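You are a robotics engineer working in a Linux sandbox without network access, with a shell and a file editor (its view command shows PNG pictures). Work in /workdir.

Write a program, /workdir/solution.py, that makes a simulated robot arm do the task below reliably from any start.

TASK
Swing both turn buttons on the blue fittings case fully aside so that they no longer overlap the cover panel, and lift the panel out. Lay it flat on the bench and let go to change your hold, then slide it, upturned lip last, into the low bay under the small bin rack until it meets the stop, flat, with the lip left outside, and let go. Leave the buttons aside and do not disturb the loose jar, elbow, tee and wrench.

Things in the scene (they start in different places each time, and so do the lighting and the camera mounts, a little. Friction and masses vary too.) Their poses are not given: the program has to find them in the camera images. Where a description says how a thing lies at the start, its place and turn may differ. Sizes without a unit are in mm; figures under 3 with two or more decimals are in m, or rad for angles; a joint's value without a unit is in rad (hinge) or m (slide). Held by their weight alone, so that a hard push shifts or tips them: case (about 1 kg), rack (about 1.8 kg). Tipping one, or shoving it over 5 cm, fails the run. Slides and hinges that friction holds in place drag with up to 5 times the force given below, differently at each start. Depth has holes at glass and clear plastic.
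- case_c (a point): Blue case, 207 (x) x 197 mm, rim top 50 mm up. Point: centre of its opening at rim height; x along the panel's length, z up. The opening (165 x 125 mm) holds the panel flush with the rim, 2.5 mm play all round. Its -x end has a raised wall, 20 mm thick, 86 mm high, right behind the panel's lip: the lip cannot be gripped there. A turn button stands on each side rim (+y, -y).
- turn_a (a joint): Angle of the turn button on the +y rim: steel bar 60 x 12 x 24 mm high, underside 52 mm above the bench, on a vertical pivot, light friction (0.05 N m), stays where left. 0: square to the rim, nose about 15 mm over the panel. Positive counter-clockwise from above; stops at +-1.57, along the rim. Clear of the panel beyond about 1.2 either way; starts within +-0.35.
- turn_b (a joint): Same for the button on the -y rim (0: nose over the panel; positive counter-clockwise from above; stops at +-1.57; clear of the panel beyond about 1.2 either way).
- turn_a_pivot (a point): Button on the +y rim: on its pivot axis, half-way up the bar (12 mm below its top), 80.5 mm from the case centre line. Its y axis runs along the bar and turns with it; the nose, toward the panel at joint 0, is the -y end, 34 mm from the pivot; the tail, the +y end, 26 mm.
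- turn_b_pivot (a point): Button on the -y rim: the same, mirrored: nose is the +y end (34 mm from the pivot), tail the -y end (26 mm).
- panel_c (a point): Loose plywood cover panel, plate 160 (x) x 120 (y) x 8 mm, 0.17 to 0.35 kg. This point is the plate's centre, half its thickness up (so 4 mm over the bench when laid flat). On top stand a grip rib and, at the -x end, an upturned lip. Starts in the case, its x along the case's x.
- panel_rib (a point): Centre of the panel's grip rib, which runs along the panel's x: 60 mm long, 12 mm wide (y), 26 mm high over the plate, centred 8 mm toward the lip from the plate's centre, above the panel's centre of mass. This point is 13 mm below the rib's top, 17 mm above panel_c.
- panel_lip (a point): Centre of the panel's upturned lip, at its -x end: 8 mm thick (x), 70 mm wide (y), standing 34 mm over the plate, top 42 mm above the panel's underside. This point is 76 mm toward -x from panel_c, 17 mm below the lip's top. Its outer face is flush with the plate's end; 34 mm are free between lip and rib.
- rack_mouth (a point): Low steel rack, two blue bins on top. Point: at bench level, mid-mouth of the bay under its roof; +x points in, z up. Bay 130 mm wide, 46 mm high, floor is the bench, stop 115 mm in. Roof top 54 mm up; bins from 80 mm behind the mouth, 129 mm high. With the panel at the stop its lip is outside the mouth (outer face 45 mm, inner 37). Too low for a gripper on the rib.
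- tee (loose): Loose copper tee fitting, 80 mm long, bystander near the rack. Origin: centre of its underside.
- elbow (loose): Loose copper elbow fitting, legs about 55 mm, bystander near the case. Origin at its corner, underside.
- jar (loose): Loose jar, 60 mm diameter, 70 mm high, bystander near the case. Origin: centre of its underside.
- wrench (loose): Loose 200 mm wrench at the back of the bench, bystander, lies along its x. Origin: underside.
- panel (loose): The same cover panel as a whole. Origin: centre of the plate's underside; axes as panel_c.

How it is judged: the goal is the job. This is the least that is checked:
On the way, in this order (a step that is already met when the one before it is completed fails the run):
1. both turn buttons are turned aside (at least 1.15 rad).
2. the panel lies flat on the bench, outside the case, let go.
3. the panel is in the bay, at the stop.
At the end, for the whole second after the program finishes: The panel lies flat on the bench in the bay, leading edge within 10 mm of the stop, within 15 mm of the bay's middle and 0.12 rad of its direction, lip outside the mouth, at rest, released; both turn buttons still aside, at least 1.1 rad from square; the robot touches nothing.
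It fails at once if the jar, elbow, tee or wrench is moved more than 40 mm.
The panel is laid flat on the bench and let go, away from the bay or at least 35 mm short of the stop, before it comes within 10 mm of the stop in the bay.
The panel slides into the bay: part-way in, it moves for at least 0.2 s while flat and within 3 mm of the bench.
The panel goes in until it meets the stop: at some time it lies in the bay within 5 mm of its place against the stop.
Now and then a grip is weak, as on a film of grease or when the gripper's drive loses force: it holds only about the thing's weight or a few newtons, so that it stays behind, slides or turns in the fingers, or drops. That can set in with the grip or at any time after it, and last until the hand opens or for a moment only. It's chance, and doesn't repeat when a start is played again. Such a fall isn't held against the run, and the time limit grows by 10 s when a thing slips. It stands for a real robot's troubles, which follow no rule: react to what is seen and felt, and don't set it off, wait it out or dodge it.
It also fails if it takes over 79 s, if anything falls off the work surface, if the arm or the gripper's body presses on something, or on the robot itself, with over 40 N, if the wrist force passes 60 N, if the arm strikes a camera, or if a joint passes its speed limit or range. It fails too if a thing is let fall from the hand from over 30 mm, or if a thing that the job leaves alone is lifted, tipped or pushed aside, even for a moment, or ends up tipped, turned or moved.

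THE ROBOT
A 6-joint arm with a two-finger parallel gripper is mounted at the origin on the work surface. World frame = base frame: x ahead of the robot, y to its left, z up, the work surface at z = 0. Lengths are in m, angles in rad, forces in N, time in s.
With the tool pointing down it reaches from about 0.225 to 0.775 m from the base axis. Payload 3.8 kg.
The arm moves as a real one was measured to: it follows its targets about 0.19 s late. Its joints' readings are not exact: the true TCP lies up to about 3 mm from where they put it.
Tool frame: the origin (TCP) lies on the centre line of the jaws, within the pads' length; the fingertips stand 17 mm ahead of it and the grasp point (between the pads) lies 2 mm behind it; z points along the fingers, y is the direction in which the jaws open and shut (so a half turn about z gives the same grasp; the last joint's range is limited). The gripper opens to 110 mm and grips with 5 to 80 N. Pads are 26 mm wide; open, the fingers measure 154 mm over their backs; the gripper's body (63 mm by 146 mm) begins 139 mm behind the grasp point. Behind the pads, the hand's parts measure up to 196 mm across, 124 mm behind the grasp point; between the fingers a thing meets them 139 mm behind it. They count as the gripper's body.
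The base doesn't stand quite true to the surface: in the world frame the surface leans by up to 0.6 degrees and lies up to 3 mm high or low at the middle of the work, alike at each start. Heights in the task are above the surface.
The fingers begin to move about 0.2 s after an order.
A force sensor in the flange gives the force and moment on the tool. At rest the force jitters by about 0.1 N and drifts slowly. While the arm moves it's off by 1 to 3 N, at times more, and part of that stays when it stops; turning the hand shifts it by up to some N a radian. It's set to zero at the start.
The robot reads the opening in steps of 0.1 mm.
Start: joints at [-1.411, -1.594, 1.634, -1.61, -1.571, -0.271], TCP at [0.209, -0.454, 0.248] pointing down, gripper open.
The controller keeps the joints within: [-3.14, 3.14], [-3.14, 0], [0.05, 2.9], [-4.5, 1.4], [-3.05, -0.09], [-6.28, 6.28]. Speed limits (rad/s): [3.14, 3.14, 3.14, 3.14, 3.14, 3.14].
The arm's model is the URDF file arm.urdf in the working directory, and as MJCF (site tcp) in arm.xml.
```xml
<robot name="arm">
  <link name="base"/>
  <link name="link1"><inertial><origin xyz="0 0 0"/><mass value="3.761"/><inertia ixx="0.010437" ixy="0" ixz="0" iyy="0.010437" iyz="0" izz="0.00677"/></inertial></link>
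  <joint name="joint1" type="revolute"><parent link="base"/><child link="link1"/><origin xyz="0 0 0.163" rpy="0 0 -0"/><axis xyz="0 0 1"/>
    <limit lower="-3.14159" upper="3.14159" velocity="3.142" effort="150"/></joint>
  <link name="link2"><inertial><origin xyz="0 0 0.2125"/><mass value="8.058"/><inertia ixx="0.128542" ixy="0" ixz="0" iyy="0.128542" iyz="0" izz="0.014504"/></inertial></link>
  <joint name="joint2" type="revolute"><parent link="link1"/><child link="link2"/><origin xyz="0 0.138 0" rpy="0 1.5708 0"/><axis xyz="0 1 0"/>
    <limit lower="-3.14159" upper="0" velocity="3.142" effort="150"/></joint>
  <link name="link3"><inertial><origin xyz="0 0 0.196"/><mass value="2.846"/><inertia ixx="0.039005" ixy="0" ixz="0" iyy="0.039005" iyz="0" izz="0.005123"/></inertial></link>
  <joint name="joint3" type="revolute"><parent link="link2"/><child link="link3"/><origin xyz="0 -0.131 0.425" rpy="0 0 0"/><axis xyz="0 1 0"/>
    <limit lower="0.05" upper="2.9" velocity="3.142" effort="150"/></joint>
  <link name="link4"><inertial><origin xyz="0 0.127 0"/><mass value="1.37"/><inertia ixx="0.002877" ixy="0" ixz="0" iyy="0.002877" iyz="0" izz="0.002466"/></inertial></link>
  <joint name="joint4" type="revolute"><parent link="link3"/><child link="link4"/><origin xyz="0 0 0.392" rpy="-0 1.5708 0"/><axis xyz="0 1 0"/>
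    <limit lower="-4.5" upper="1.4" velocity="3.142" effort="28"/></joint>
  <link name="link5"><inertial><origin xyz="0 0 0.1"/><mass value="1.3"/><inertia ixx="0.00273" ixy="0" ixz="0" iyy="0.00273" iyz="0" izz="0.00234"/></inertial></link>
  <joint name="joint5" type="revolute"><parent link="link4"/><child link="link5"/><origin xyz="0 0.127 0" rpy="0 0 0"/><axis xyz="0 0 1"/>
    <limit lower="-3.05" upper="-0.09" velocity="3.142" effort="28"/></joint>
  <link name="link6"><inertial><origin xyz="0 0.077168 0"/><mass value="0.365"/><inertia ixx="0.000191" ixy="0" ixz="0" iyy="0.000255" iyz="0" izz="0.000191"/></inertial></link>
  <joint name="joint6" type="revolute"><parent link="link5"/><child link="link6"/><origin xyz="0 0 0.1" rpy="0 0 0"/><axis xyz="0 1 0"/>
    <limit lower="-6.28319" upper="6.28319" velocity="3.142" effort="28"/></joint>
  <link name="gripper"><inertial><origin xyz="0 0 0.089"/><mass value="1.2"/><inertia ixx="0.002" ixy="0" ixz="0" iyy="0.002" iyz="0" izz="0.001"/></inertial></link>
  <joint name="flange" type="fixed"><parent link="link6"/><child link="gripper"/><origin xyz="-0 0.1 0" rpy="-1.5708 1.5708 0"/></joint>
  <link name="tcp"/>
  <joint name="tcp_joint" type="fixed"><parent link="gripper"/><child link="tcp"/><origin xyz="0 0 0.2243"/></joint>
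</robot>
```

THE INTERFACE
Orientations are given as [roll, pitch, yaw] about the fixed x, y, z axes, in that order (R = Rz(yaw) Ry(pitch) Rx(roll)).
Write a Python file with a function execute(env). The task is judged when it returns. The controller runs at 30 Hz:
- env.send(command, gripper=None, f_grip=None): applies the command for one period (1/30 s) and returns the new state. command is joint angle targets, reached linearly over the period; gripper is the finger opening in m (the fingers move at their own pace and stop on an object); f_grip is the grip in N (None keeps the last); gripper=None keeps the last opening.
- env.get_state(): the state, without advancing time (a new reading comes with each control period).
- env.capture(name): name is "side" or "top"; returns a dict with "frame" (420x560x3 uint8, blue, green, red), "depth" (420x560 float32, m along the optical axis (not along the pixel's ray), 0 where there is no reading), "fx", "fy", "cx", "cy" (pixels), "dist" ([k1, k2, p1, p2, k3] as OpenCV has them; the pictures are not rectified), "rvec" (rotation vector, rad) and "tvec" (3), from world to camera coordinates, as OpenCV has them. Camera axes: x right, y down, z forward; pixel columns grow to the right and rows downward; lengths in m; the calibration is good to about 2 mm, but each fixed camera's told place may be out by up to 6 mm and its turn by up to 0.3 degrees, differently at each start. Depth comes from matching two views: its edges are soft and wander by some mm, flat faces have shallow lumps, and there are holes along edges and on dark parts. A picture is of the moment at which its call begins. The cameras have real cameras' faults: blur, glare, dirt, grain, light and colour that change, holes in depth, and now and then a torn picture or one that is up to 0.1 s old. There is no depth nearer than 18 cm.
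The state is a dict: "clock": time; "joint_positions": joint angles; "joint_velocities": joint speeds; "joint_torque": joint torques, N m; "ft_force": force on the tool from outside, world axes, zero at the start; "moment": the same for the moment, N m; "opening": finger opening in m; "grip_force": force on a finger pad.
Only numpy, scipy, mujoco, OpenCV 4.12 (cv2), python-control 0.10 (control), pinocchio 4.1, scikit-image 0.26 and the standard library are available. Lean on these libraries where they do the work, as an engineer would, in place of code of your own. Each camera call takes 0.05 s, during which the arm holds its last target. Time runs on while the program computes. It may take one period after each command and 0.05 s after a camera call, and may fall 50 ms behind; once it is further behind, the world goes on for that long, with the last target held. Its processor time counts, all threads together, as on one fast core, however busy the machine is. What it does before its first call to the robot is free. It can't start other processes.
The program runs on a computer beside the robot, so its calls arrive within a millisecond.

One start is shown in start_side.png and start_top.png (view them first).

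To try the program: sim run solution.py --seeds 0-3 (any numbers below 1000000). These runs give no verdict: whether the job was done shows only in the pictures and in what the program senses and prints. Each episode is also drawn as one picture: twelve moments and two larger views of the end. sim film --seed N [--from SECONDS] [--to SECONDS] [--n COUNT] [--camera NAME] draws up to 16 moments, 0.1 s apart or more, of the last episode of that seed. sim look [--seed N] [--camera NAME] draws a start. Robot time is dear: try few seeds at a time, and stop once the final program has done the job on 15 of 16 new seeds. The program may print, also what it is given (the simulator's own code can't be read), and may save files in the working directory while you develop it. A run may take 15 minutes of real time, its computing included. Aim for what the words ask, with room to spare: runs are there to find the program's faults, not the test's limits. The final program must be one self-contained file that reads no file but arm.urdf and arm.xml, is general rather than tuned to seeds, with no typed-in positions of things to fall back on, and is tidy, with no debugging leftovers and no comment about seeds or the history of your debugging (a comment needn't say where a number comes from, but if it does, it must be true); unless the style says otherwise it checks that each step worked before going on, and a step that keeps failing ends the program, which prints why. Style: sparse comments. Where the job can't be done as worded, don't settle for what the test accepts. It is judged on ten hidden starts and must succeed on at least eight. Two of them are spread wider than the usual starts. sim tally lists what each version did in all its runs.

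View /workdir/start_side.png

View /workdir/start_top.png

```bash
cd /workdir; ls -la; cat arm.xml; sim --help; sim run --help; sim look --help; sim film --help; nproc
```

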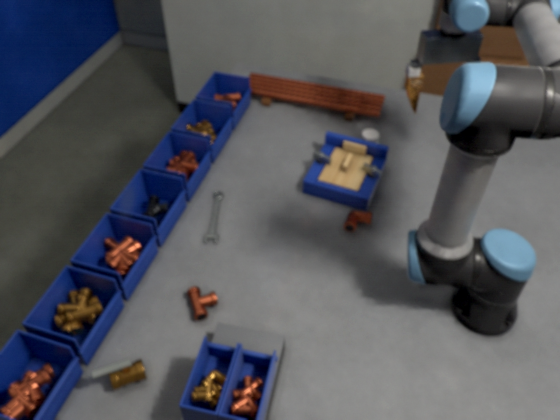

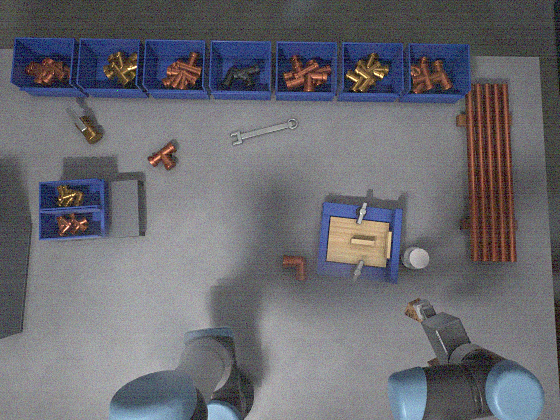

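```text
total 796
drwxr-xr-x  3 agent agent   4096 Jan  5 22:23 .
drwxr-xr-x 23 root  root    4096 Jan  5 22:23 ..
-rw-r--r--  1 agent agent   2853 Jan  1  1970 arm.urdf
-rw-r--r--  1 agent agent   1907 Jan  1  1970 arm.xml
drwxr-xr-x  2 agent agent   4096 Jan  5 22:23 pics
-rw-r--r--  1 agent agent 272976 Jan  1  1970 start_side.png
-rw-r--r--  1 agent agent 519050 Jan  1  1970 start_top.png
<mujoco model="arm">
  <compiler angle="radian" eulerseq="XYZ"/>
  <worldbody>
    <body name="link1" pos="0 0 0.163" euler="0 0 -0">
      <joint name="joint1" axis="0 0 1" range="-3.14159 3.14159" armature="2.93"/>
      <inertial pos="0 0 0" mass="3.761" fullinertia="0.010437 0.010437 0.00677 0 0 0"/>
      <body name="link2" pos="0 0.138 0" euler="0 1.5708 0">
        <joint name="joint2" axis="0 1 0" range="-3.14159 0" armature="2.94"/>
        <inertial pos="0 0 0.2125" mass="8.058" fullinertia="0.128542 0.128542 0.014504 0 0 0"/>
        <body name="link3" pos="0 -0.131 0.425" euler="0 0 0">
          <joint name="joint3" axis="0 1 0" range="0.05 2.9" armature="2.6"/>
          <inertial pos="0 0 0.196" mass="2.846" fullinertia="0.039005 0.039005 0.005123 0 0 0"/>
          <body name="link4" pos="0 0 0.392" euler="-0 1.5708 0">
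            <joint name="joint4" axis="0 1 0" range="-4.5 1.4" armature="0.307"/>
            <inertial pos="0 0.127 0" mass="1.37" fullinertia="0.002877 0.002877 0.002466 0 0 0"/>
            <body name="link5" pos="0 0.127 0" euler="0 0 0">
              <joint name="joint5" axis="0 0 1" range="-3.05 -0.09" armature="0.302"/>
              <inertial pos="0 0 0.1" mass="1.3" fullinertia="0.00273 0.00273 0.00234 0 0 0"/>
              <body name="link6" pos="0 0 0.1" euler="0 0 0">
                <joint name="joint6" axis="0 1 0" range="-6.28319 6.28319" armature="0.292"/>
                <inertial pos="0 0.077168 0" mass="0.365" fullinertia="0.000191 0.000255 0.000191 0 0 0"/>
                <body name="gripper" pos="-0 0.1 0" euler="-1.5708 1.5708 0">
                  <inertial pos="0 0 0.089" mass="1.2" diaginertia="0.002 0.002 0.001"/>
                  <site name="tcp" pos="0 0 0.2243"/>
                </body>
              </body>
            </body>
          </body>
        </body>
      </body>
    </body>
  </worldbody>
</mujoco>usage: sim [-h] {run,look,film,tally} ...

positional arguments:
  {run,look,film,tally}

options:
  -h, --help            show this help message and exit
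usage: sim run [-h] [--seeds SEEDS] [--film] program

positional arguments:
  program

options:
  -h, --help     show this help message and exit
  --seeds SEEDS
  --film
usage: sim look [-h] [--seed SEED] [--camera CAMERA]

options:
  -h, --help       show this help message and exit
  --seed SEED
  --camera CAMERA
usage: sim film [-h] [--seed SEED] [--from START] [--to STOP] [--n N]
                [--camera CAMERA]

options:
  -h, --help       show this help message and exit
  --seed SEED
  --from START
  --to STOP
  --n N
  --camera CAMERA
4
```

```bash
cd /workdir; mkdir -p data; cat > cap.py <<'E'
import pickle,time,numpy as np,os
def execute(env):
    d={'top':[env.capture('top') for _ in range(8)],'side':[env.capture('side') for _ in range(8)],'s':env.get_state()}
    import hashlib
    h=hashlib.md5(np.array(d['top'][0]['tvec']).tobytes()).hexdigest()[:6]
    pickle.dump(d,open(f'data/c_{h}.pkl','wb'))
    print('file',h)
    for n in ('top','side'):
        print({k:v for k,v in d[n][0].items() if k not in('frame','depth')})
    print(d['s'])
E
time sim run cap.py --seeds 0-7 | tee cap.log; ls data pics
```

```text
seed 0: ran (2.16 s, 0.06 s of it while the program computed)
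  peaks (forces smoothed over 0.04 s; joint_speed as a share of its limit): {'wrist_N': 0.03, 'joint_speed': 0.0}
  printed:
    file 313609
    {'fx': 428.39124999999996, 'fy': 428.39124999999996, 'cx': 276.79625000000004, 'cy': 189.97875, 'dist': array([0., 0., 0., 0., 0.]), 'rvec': array([ 2.1406806 , -2.15509585,  0.16995855]), 'tvec': array([-0.15079441,  0.5732823 ,  1.1260659 ])}
    {'fx': 530.25, 'fy': 529.6550000000001, 'cx': 272.19666666666666, 'cy': 195.09166666666667, 'dist': array([0., 0., 0., 0., 0.]), 'rvec': array([ 0.45546248, -2.75117987,  1.18327218]), 'tvec': array([0.48928601, 0.27734723, 1.27108991])}
    {'clock': 0.8, 'joint_positions': array([-1.41132 , -1.594332,  1.6338  , -1.610316, -1.570776, -0.271344]), 'joint_velocities': array([ 0.00049222, -0.0010729 ,  0.00133977, -0.00223339,  0.00334707,
            0.00088152]), 'joint_torque': array([ 1.06955619e-01, -2.36172455e+01, -2.45466798e+01, -2.78892168e+00,
           -4.97895193e-03,  2.57774770e-03]), 'ft_force': array([-0.22888877,  0.07283779,  0.41776907]), 'moment': array([-0.00860049,  0.00148997, -0.00458233]), 'grip_force': 0.0, 'opening': 0.11043300000000002}
seed 1: ran (2.1 s)
  peaks (forces smoothed over 0.04 s; joint_speed as a share of its limit): {'wrist_N': 0.03, 'joint_speed': 0.0}
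  printed:
    file 5e8384
    {'fx': 428.39124999999996, 'fy': 428.39124999999996, 'cx': 276.79625000000004, 'cy': 189.97875, 'dist': array([0., 0., 0., 0., 0.]), 'rvec': array([ 2.11969167, -2.16198726,  0.1738904 ]), 'tvec': array([-0.12852624,  0.5708874 ,  1.14504059])}
    {'fx': 530.25, 'fy': 529.6550000000001, 'cx': 272.19666666666666, 'cy': 195.09166666666667, 'dist': array([0., 0., 0., 0., 0.]), 'rvec': array([ 0.39168192, -2.75175001,  1.16830537]), 'tvec': array([0.50159898, 0.25013983, 1.29353167])}
    {'clock': 0.8, 'joint_positions': array([-1.411296, -1.594284,  1.633776, -1.61028 , -1.5708  , -0.271272]), 'joint_velocities': array([-0.00219769, -0.0010153 ,  0.00010633, -0.00183744,  0.00139906,
           -0.000941  ]), 'joint_torque': array([ 1.05894393e-01, -2.36136978e+01, -2.45472625e+01, -2.79213508e+00,
           -4.66817888e-03, -7.11786802e-03]), 'ft_force': array([0.09580604, 0.06474182, 0.03385634]), 'moment': array([ 0.00445897, -0.00259438,  0.00118753]), 'grip_force': 0.0, 'opening': 0.11043300000000002}
seed 2: ran (2.15 s, 0.05 s of it while the program computed)
  peaks (forces smoothed over 0.04 s; joint_speed as a share of its limit): {'wrist_N': 0.03, 'joint_speed': 0.0}
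  printed:
    file 64f13b
    {'fx': 428.39124999999996, 'fy': 428.39124999999996, 'cx': 276.79625000000004, 'cy': 189.97875, 'dist': array([0., 0., 0., 0., 0.]), 'rvec': array([ 2.17465371, -2.13799689,  0.2004543 ]), 'tvec': array([-0.16281121,  0.57217138,  1.14761599])}
    {'fx': 530.25, 'fy': 529.6550000000001, 'cx': 272.19666666666666, 'cy': 195.09166666666667, 'dist': array([0., 0., 0., 0., 0.]), 'rvec': array([ 0.44817228, -2.74464338,  1.1712485 ]), 'tvec': array([0.50585247, 0.28153164, 1.3057719 ])}
    {'clock': 0.8, 'joint_positions': array([-1.411344, -1.594272,  1.6338  , -1.61028 , -1.570812, -0.271284]), 'joint_velocities': array([-6.05157807e-05,  4.81146986e-04, -1.02095542e-03,  6.46388357e-04,
           -1.15770524e-03,  1.10082681e-03]), 'joint_torque': array([ 1.06864832e-01, -2.36181078e+01, -2.45501396e+01, -2.78743831e+00,
           -3.72707694e-03, -5.09717939e-04]), 'ft_force': array([-0.23059097, -0.01493247,  0.14025985]), 'moment': array([-0.00134272,  0.00671221,  0.0023163 ]), 'grip_force': 0.0, 'opening': 0.11043300000000002}
seed 3: ran (2.1 s)
  peaks (forces smoothed over 0.04 s; joint_speed as a share of its limit): {'wrist_N': 0.03, 'joint_speed': 0.0}
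  printed:
    file 96c2fa
    {'fx': 428.39124999999996, 'fy': 428.39124999999996, 'cx': 276.79625000000004, 'cy': 189.97875, 'dist': array([0., 0., 0., 0., 0.]), 'rvec': array([ 2.18167295, -2.13160572,  0.13031053]), 'tvec': array([-0.14119071,  0.54978744,  1.16868428])}
    {'fx': 530.25, 'fy': 529.6550000000001, 'cx': 272.19666666666666, 'cy': 195.09166666666667, 'dist': array([0., 0., 0., 0., 0.]), 'rvec': array([ 0.43558208, -2.73341465,  1.21570005]), 'tvec': array([0.47753174, 0.28518982, 1.2865291 ])}
    {'clock': 0.8, 'joint_positions': array([-1.411284, -1.594296,  1.633764, -1.610304, -1.570788, -0.271332]), 'joint_velocities': array([-0.00133144,  0.00179268, -0.00140837,  0.00038682, -0.00033201,
            0.0008658 ]), 'joint_torque': array([ 1.12712989e-01, -2.36163111e+01, -2.45442573e+01, -2.78345910e+00,
           -4.09858454e-03,  7.93311380e-04]), 'ft_force': array([ 0.11005641, -0.16404636, -0.03832398]), 'moment': array([-0.00749321,  0.00839288,  0.00136276]), 'grip_force': 0.0, 'opening': 0.11043300000000002}
seed 4: ran (2.1 s)
  peaks (forces smoothed over 0.04 s; joint_speed as a share of its limit): {'wrist_N': 0.03, 'joint_speed': 0.0}
  printed:
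    file 272bbd
    {'fx': 428.39124999999996, 'fy': 428.39124999999996, 'cx': 276.79625000000004, 'cy': 189.97875, 'dist': array([0., 0., 0., 0., 0.]), 'rvec': array([ 2.14619106, -2.1220632 ,  0.1621647 ]), 'tvec': array([-0.14159027,  0.57071897,  1.14923155])}
    {'fx': 530.25, 'fy': 529.6550000000001, 'cx': 272.19666666666666, 'cy': 195.09166666666667, 'dist': array([0., 0., 0., 0., 0.]), 'rvec': array([ 0.39365641, -2.77920097,  1.16380247]), 'tvec': array([0.4800917 , 0.26904668, 1.29559999])}
    {'clock': 0.8, 'joint_positions': array([-1.411344, -1.59432 ,  1.633788, -1.610304, -1.5708  , -0.271296]), 'joint_velocities': array([-2.37401432e-03,  1.59213915e-03,  3.55132447e-04,  1.96472957e-05,
            8.71213553e-05,  1.42922205e-04]), 'joint_torque': array([ 1.05261632e-01, -2.36178115e+01, -2.45402353e+01, -2.79495106e+00,
           -8.44931842e-03, -4.06878112e-04]), 'ft_force': array([ 0.09431887, -0.25057199,  0.23997458]), 'moment': array([ 0.00048805, -0.00494555,  0.00902798]), 'grip_force': 0.0, 'opening': 0.11043300000000002}
seed 5: ran (2.1 s)
  peaks (forces smoothed over 0.04 s; joint_speed as a share of its limit): {'wrist_N': 0.03, 'joint_speed': 0.0}
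  printed:
    file 629c62
    {'fx': 428.39124999999996, 'fy': 428.39124999999996, 'cx': 276.79625000000004, 'cy': 189.97875, 'dist': array([0., 0., 0., 0., 0.]), 'rvec': array([ 2.14165766, -2.17283702,  0.18288311]), 'tvec': array([-0.14310124,  0.56348738,  1.13945004])}
    {'fx': 530.25, 'fy': 529.6550000000001, 'cx': 272.19666666666666, 'cy': 195.09166666666667, 'dist': array([0., 0., 0., 0., 0.]), 'rvec': array([ 0.39573564, -2.73642123,  1.17996683]), 'tvec': array([0.49517335, 0.26897991, 1.29145425])}
    {'clock': 0.8, 'joint_positions': array([-1.411284, -1.594284,  1.633776, -1.610304, -1.5708  , -0.271296]), 'joint_velocities': array([ 0.0017833 ,  0.00098915,  0.00257512, -0.00139262,  0.00214501,
            0.0016394 ]), 'joint_torque': array([ 1.04947515e-01, -2.36221410e+01, -2.45391577e+01, -2.79186592e+00,
           -4.56804399e-03,  6.88565327e-03]), 'ft_force': array([-0.01850508, -0.04041239,  0.09370097]), 'moment': array([ 0.00790994, -0.00402493,  0.00699533]), 'grip_force': 0.0, 'opening': 0.11043300000000002}
seed 6: ran (2.15 s, 0.05 s of it while the program computed)
  peaks (forces smoothed over 0.04 s; joint_speed as a share of its limit): {'wrist_N': 0.03, 'joint_speed': 0.0}
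  printed:
    file 9273f7
    {'fx': 428.39124999999996, 'fy': 428.39124999999996, 'cx': 276.79625000000004, 'cy': 189.97875, 'dist': array([0., 0., 0., 0., 0.]), 'rvec': array([ 2.17093254, -2.14226472,  0.15295233]), 'tvec': array([-0.16421844,  0.57318066,  1.14722562])}
    {'fx': 530.25, 'fy': 529.6550000000001, 'cx': 272.19666666666666, 'cy': 195.09166666666667, 'dist': array([0., 0., 0., 0., 0.]), 'rvec': array([ 0.43819631, -2.75352964,  1.19959334]), 'tvec': array([0.47705472, 0.29426465, 1.28356143])}
    {'clock': 0.8, 'joint_positions': array([-1.411308, -1.594308,  1.633788, -1.61028 , -1.570788, -0.271272]), 'joint_velocities': array([ 0.00029087,  0.0002794 ,  0.00027019,  0.00240643,  0.00141692,
           -0.00141231]), 'joint_torque': array([ 1.03991316e-01, -2.36147091e+01, -2.45379722e+01, -2.78848117e+00,
           -1.41932809e-02,  4.79674638e-04]), 'ft_force': array([-0.33176029, -0.19572273,  0.10285132]), 'moment': array([-0.00384386, -0.00299852, -0.00712425]), 'grip_force': 0.0, 'opening': 0.11043300000000002}
seed 7: ran (2.1 s)
  peaks (forces smoothed over 0.04 s; joint_speed as a share of its limit): {'wrist_N': 0.03, 'joint_speed': 0.0}
  printed:
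    file 786341
    {'fx': 428.39124999999996, 'fy': 428.39124999999996, 'cx': 276.79625000000004, 'cy': 189.97875, 'dist': array([0., 0., 0., 0., 0.]), 'rvec': array([ 2.16410604, -2.10195814,  0.16419663]), 'tvec': array([-0.14669811,  0.56292781,  1.12991836])}
    {'fx': 530.25, 'fy': 529.6550000000001, 'cx': 272.19666666666666, 'cy': 195.09166666666667, 'dist': array([0., 0., 0., 0., 0.]), 'rvec': array([ 0.40070654, -2.75621502,  1.14057939]), 'tvec': array([0.49050308, 0.24179099, 1.2888753 ])}
    {'clock': 0.8, 'joint_positions': array([-1.411332, -1.594296,  1.633812, -1.610304, -1.570812, -0.271284]), 'joint_velocities': array([ 0.00110034,  0.00076417,  0.00083933, -0.00042403, -0.00179434,
           -0.00126738]), 'joint_torque': array([ 1.00562340e-01, -2.36165273e+01, -2.45495049e+01, -2.79682318e+00,
            9.53150788e-04, -8.33240417e-03]), 'ft_force': array([ 0.01824567, -0.03051431, -0.21079379]), 'moment': array([ 0.00065403, -0.00261769, -0.00021424]), 'grip_force': 0.0, 'opening': 0.11043300000000002}
8 run
data:
c_272bbd.pkl
c_313609.pkl
c_5e8384.pkl
c_629c62.pkl
c_64f13b.pkl
c_786341.pkl
c_9273f7.pkl
c_96c2fa.pkl

pics:

real	0m19.289s
user	0m0.016s
sys	0m0.013s
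```

```bash
cd /workdir; i=0; for h in $(grep file cap.log | awk '{print $2}'); do mv data/c_$h.pkl data/s$i.pkl; i=$((i+1)); done
cat > v.py <<'E'
import pickle,numpy as np,cv2
D=[pickle.load(open(f'data/s{i}.pkl','rb')) for i in range(8)]
for n in('top','side'):
    im=[np.median([c['frame'] for c in d[n]],0).astype(np.uint8) for d in D]
    im.append(im[0]*0)
    cv2.imwrite(f'pics/{n}.png',np.vstack([np.hstack(im[i:i+3]) for i in(0,3,6)]))
def cloud(c,dep):
    R=cv2.Rodrigues(c['rvec'])[0];v,u=np.mgrid[:420,:560]
    P=np.dstack([(u-c['cx'])/c['fx']*dep,(v-c['cy'])/c['fy']*dep,dep])
    print(-R.T@c['tvec'])
    return (P-c['tvec'])@R
rows=[]
for n in('top','side'):
    d=D[0][n];dep=np.array([c['depth'] for c in d]);dep[dep==0]=np.nan
    r=[]
    for x in (dep[0],np.nanmedian(dep,0)):
        z=cloud(d[0],x)[...,2]
        im=cv2.applyColorMap(np.clip(np.nan_to_num((z+.015)/.12*255),0,255).astype(np.uint8),cv2.COLORMAP_TURBO);im[np.isnan(z)]=0
        r.append(cv2.resize(im,None,fx=1.7,fy=1.7,interpolation=0))
    rows.append(np.hstack(r))
cv2.imwrite('pics/d.png',np.vstack(rows))
E
python3 v.py
```

View /workdir/pics/top.png

View /workdir/pics/side.png

View /workdir/pics/d.png

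```text
[ 0.39844708 -0.14384546  1.19998516]
[ 0.39844708 -0.14384546  1.19998516]
[0.24930957 0.85172296 1.06976847]
[0.24930957 0.85172296 1.06976847]
/workdir/v.py:16: RuntimeWarning: All-NaN slice encountered
  for x in (dep[0],np.nanmedian(dep,0)):
```

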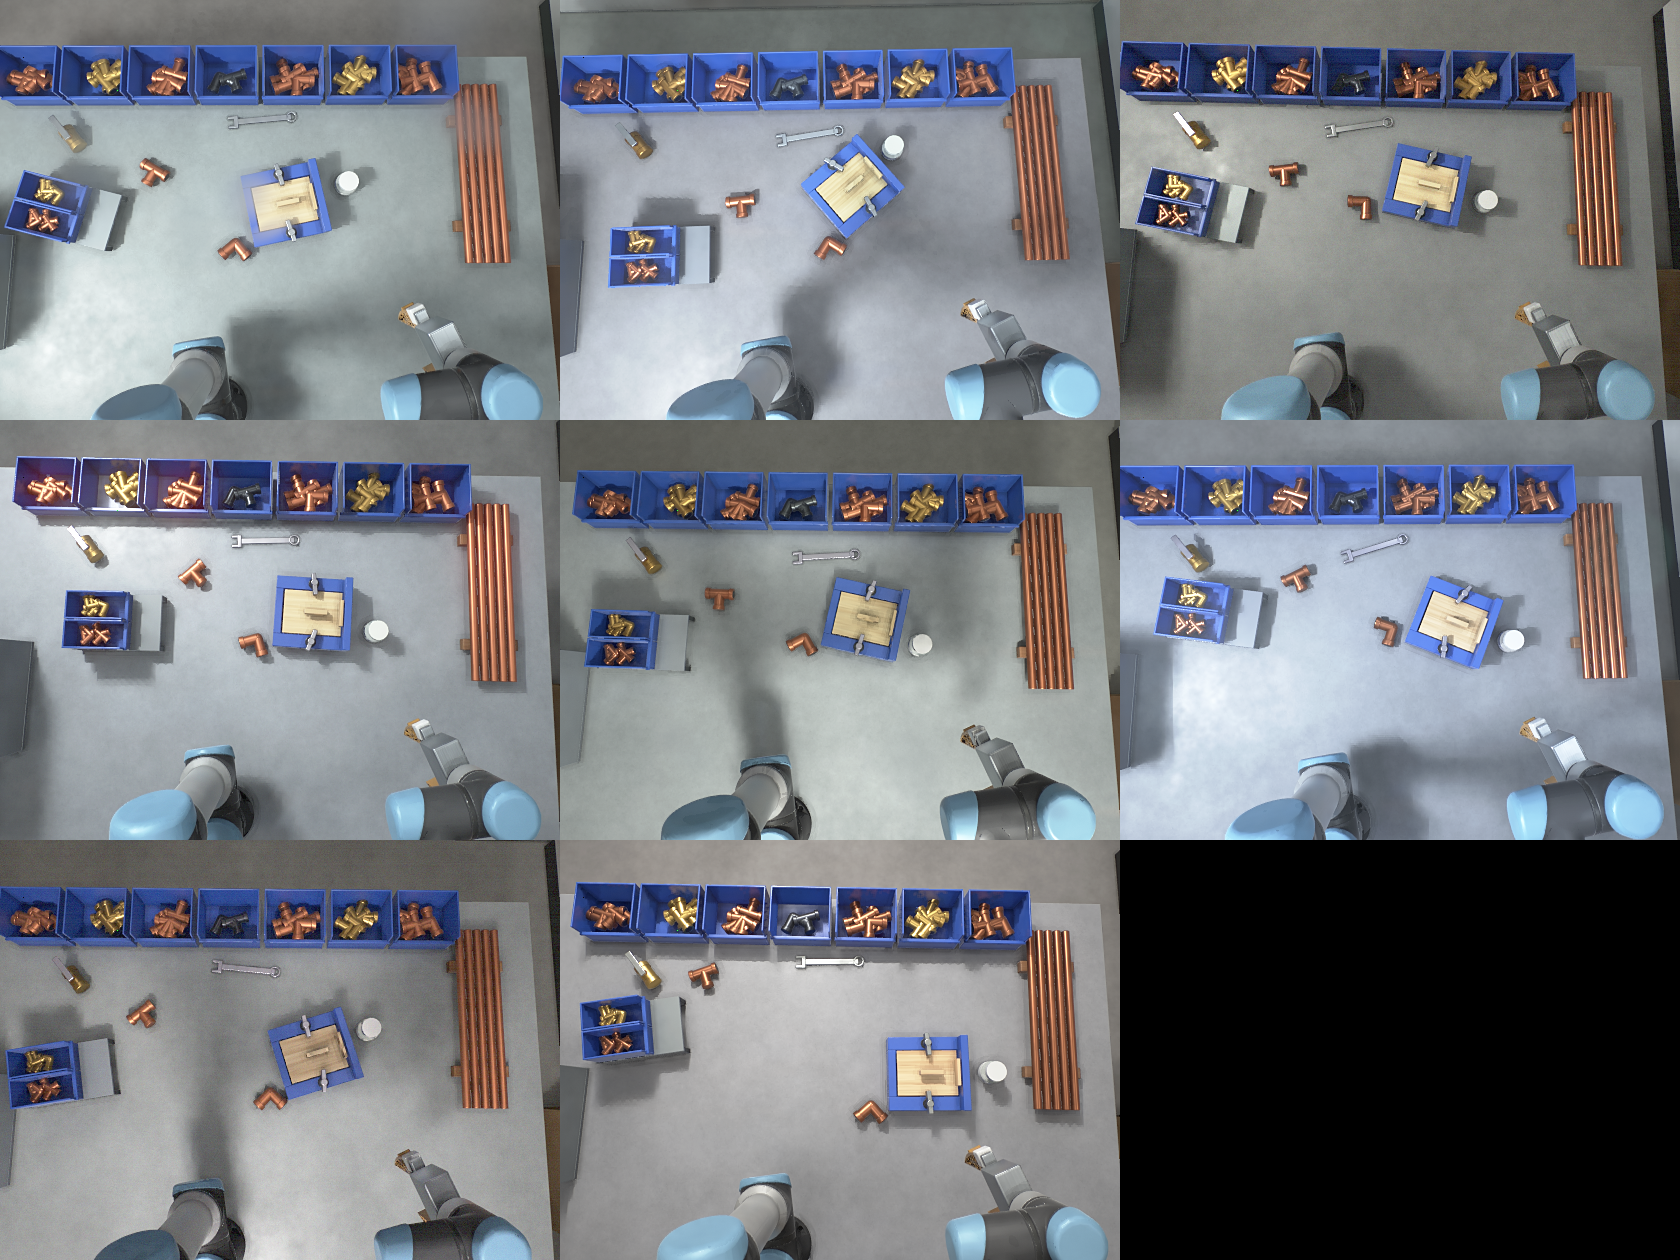

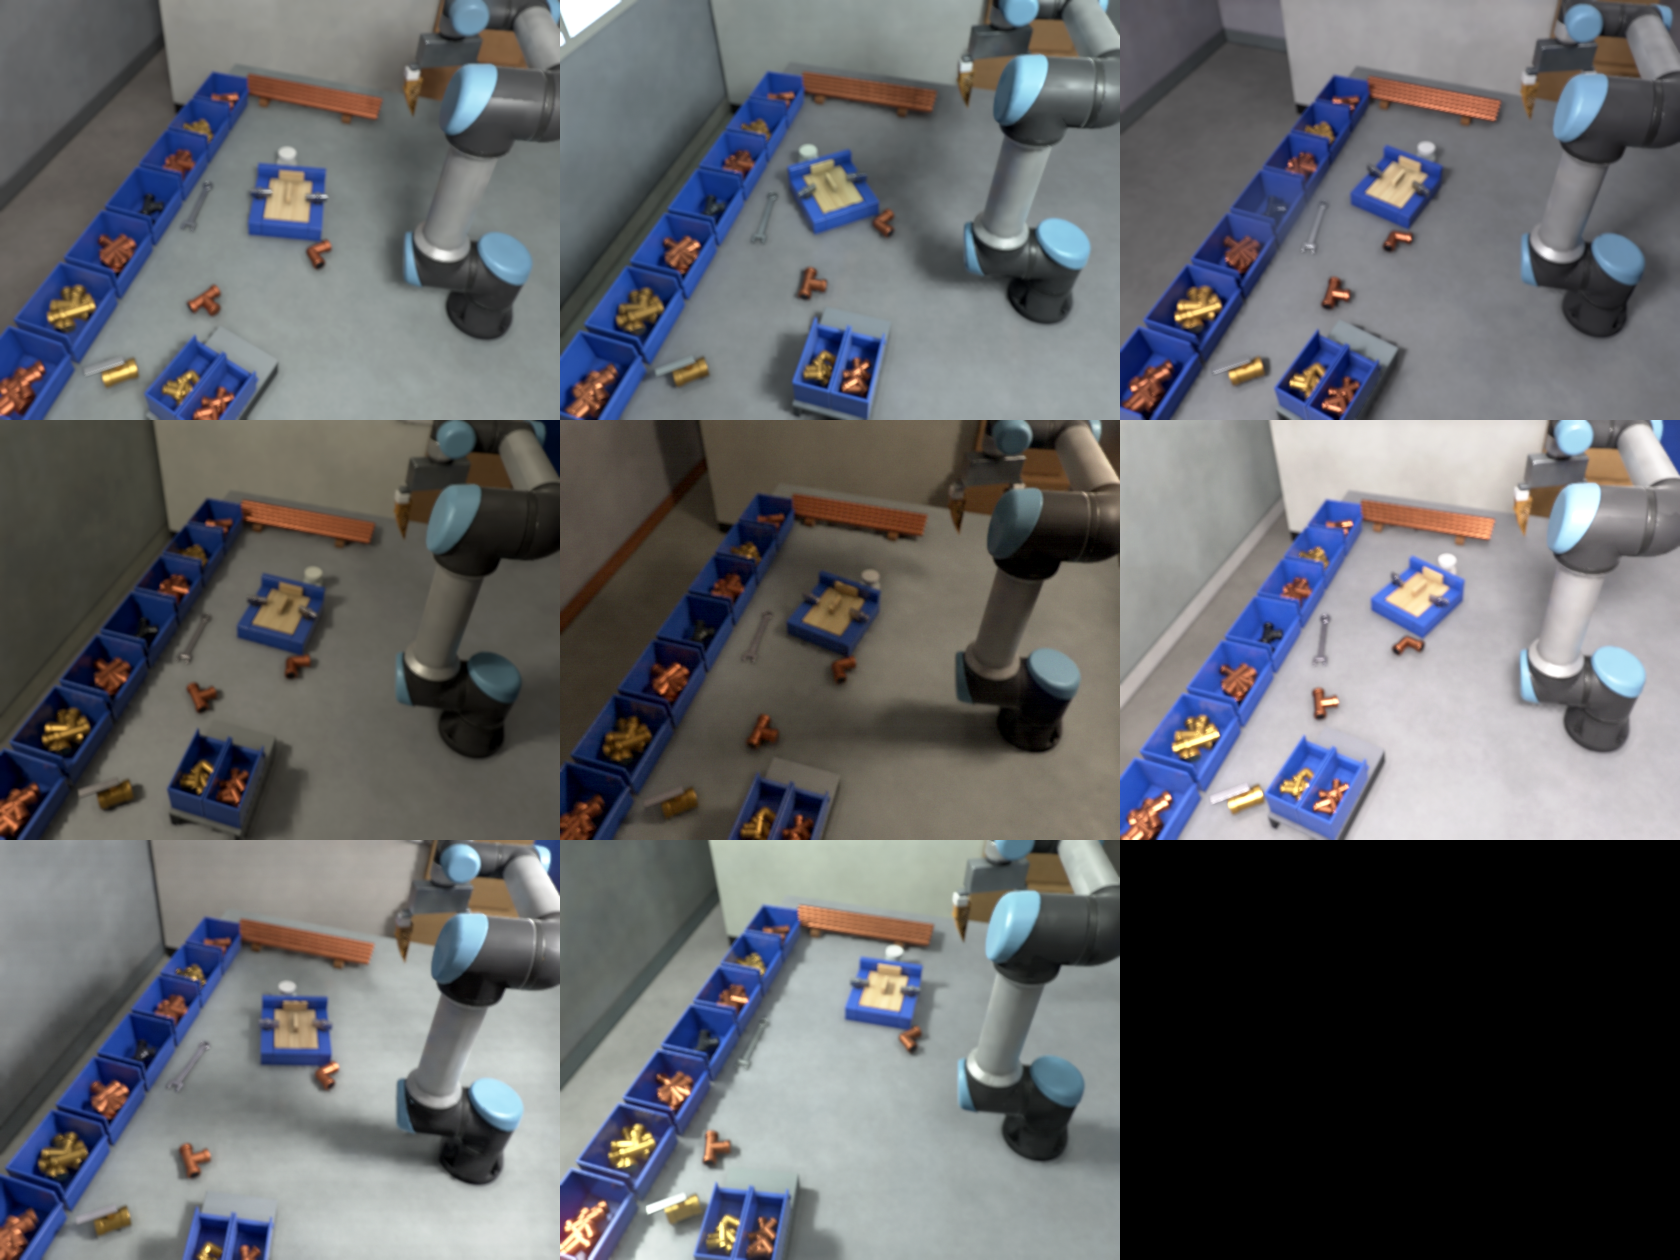

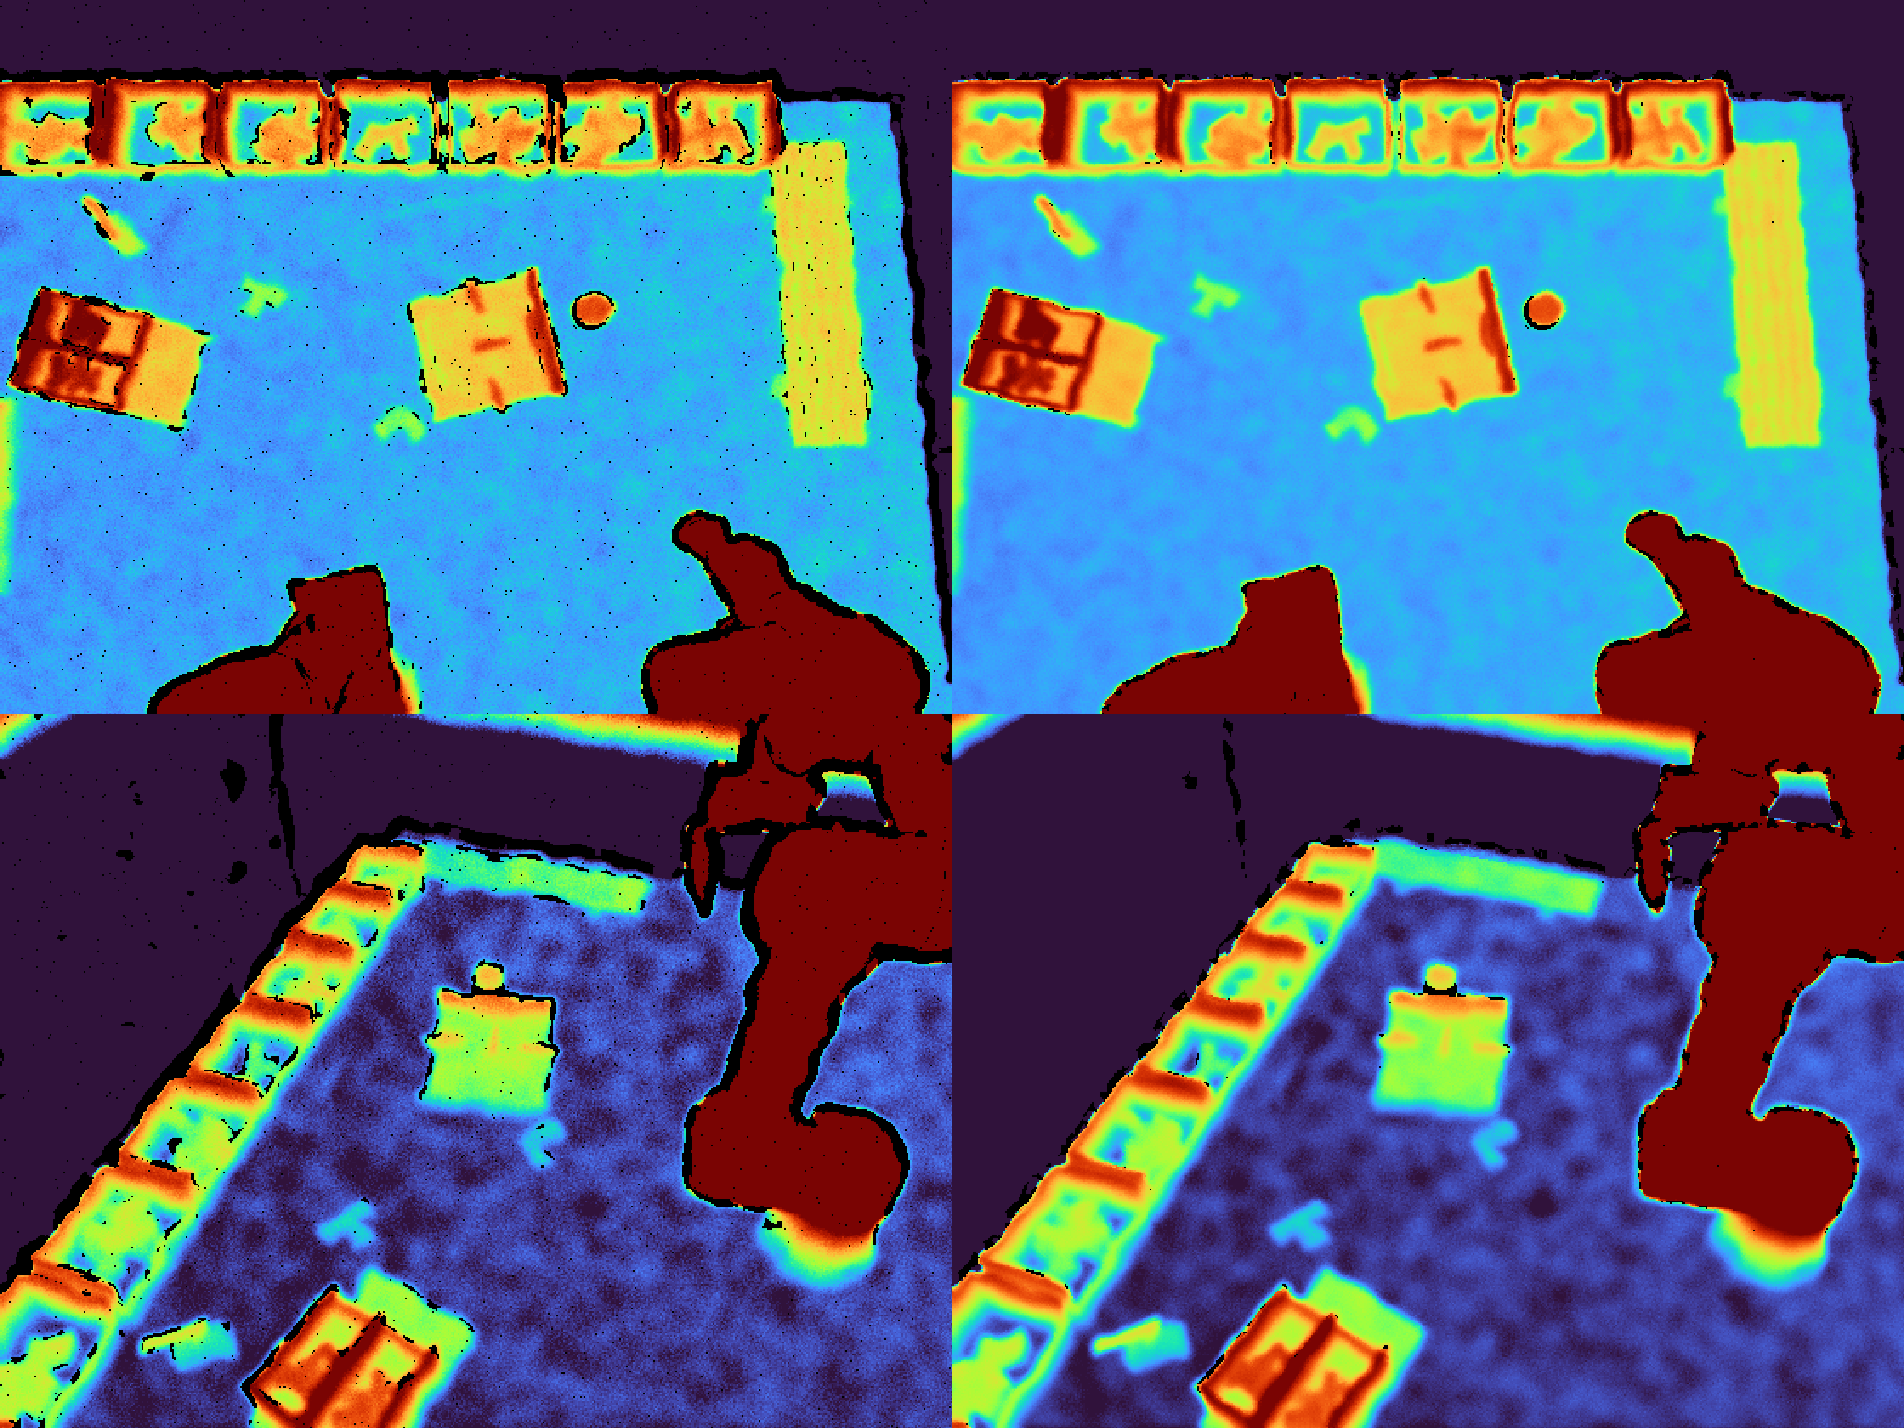

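```bash
cd /workdir; cat > v2.py <<'E'
import pickle,numpy as np,cv2,warnings
warnings.simplefilter('ignore')
np.set_printoptions(precision=4,suppress=True)
D=[pickle.load(open(f'data/s{i}.pkl','rb')) for i in range(8)]
def cloud(c,dep):
    R=cv2.Rodrigues(c['rvec'])[0];v,u=np.mgrid[:420,:560]
    P=np.dstack([(u-c['cx'])/c['fx']*dep,(v-c['cy'])/c['fy']*dep,dep])
    return (P-c['tvec'])@R,-R.T@c['tvec']
for d in D:
  o=[]
  for n in('top','side'):
    dep=np.array([c['depth'] for c in d[n]]);dep[dep==0]=np.nan
    P,C=cloud(d[n][0],np.nanmedian(dep,0));P=P.reshape(-1,3)
    P=P[(abs(P[:,2])<.03)&(P[:,0]>.1)&(P[:,0]<.7)&(abs(P[:,1])<.6)]
    A=np.c_[P[:,0]-.45,P[:,1],np.ones(len(P))];m=np.ones(len(P),bool)
    for t in(.01,.005,.004):
        w=np.linalg.lstsq(A[m],P[m,2],rcond=None)[0];r=P[:,2]-A@w;m=abs(r)<t
    o+=[w,C,np.nanmedian((dep-np.nanmedian(dep,0))[:,150:300,150:400],axis=(1,2)).std().round(5)]
  print(*o)
cs=[(290,205),(295,190),(310,185),(315,195)];rs=[(65,210),(105,255),(75,205),(110,200)]
rows=[]
for L in(cs,rs):
    rows.append(np.hstack([cv2.resize(np.mean([c['frame'] for c in D[i]['top']],0).astype(np.uint8)[y-60:y+60,x-60:x+65],None,fx=4,fy=4,interpolation=cv2.INTER_CUBIC) for i,(x,y) in enumerate(L)]))
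rows.append(np.hstack([cv2.resize(np.mean([c['frame'] for c in D[i][n]],0).astype(np.uint8)[y-60:y+60,x-60:x+65],None,fx=4,fy=4,interpolation=cv2.INTER_CUBIC) for i,n,x,y in[(0,'top',430,340),(3,'top',430,340),(0,'side',440,70),(5,'side',440,70)]]))
cv2.imwrite('pics/z.png',np.vstack(rows))
E
python3 v2.py; sim look --seed 0; ls pics
```

View /workdir/pics/z.png

```text
[ 0.0011 -0.0049  0.0116] [ 0.3984 -0.1438  1.2   ] 6e-05 [-0.0026 -0.0033 -0.0086] [0.2493 0.8517 1.0698] 0.00013
[ 0.     -0.0015  0.0029] [ 0.3809 -0.1331  1.221 ] 3e-05 [ 0.0003 -0.0056  0.0005] [0.2489 0.8661 1.0841] 6e-05
[ 0.005  -0.0062 -0.0002] [ 0.3923 -0.1161  1.2262] 6e-05 [ 0.0061 -0.0048 -0.0012] [0.2451 0.8702 1.1058] 7e-05
[ 0.0011 -0.0094  0.0083] [ 0.4054 -0.1329  1.2272] 3e-05 [ 0.0039 -0.0117  0.0027] [0.2289 0.8756 1.0703] 8e-05
[-0.0002 -0.0062 -0.0062] [ 0.382  -0.1462  1.2244] 2e-05 [ 0.0006 -0.0029 -0.0045] [0.2645 0.8391 1.0988] 9e-05
[ 0.0014 -0.0058  0.0033] [ 0.3909 -0.1214  1.212 ] 5e-05 [ 0.0062 -0.0038  0.0028] [0.2319 0.8629 1.0895] 9e-05
[ 0.0029 -0.0106  0.0008] [ 0.418  -0.1473  1.2146] 4e-05 [ 0.0049 -0.0064 -0.0005] [0.2494 0.8524 1.083 ] 8e-05
[ 0.0053 -0.0066 -0.0005] [ 0.3777 -0.1427  1.205 ] 2e-05 [ 0.0016 -0.0064 -0.0012] [0.2308 0.8476 1.0902] 1e-04
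picture: /workdir/pics/look_1.png
d.png
look_1.png
side.png
top.png
z.png
```

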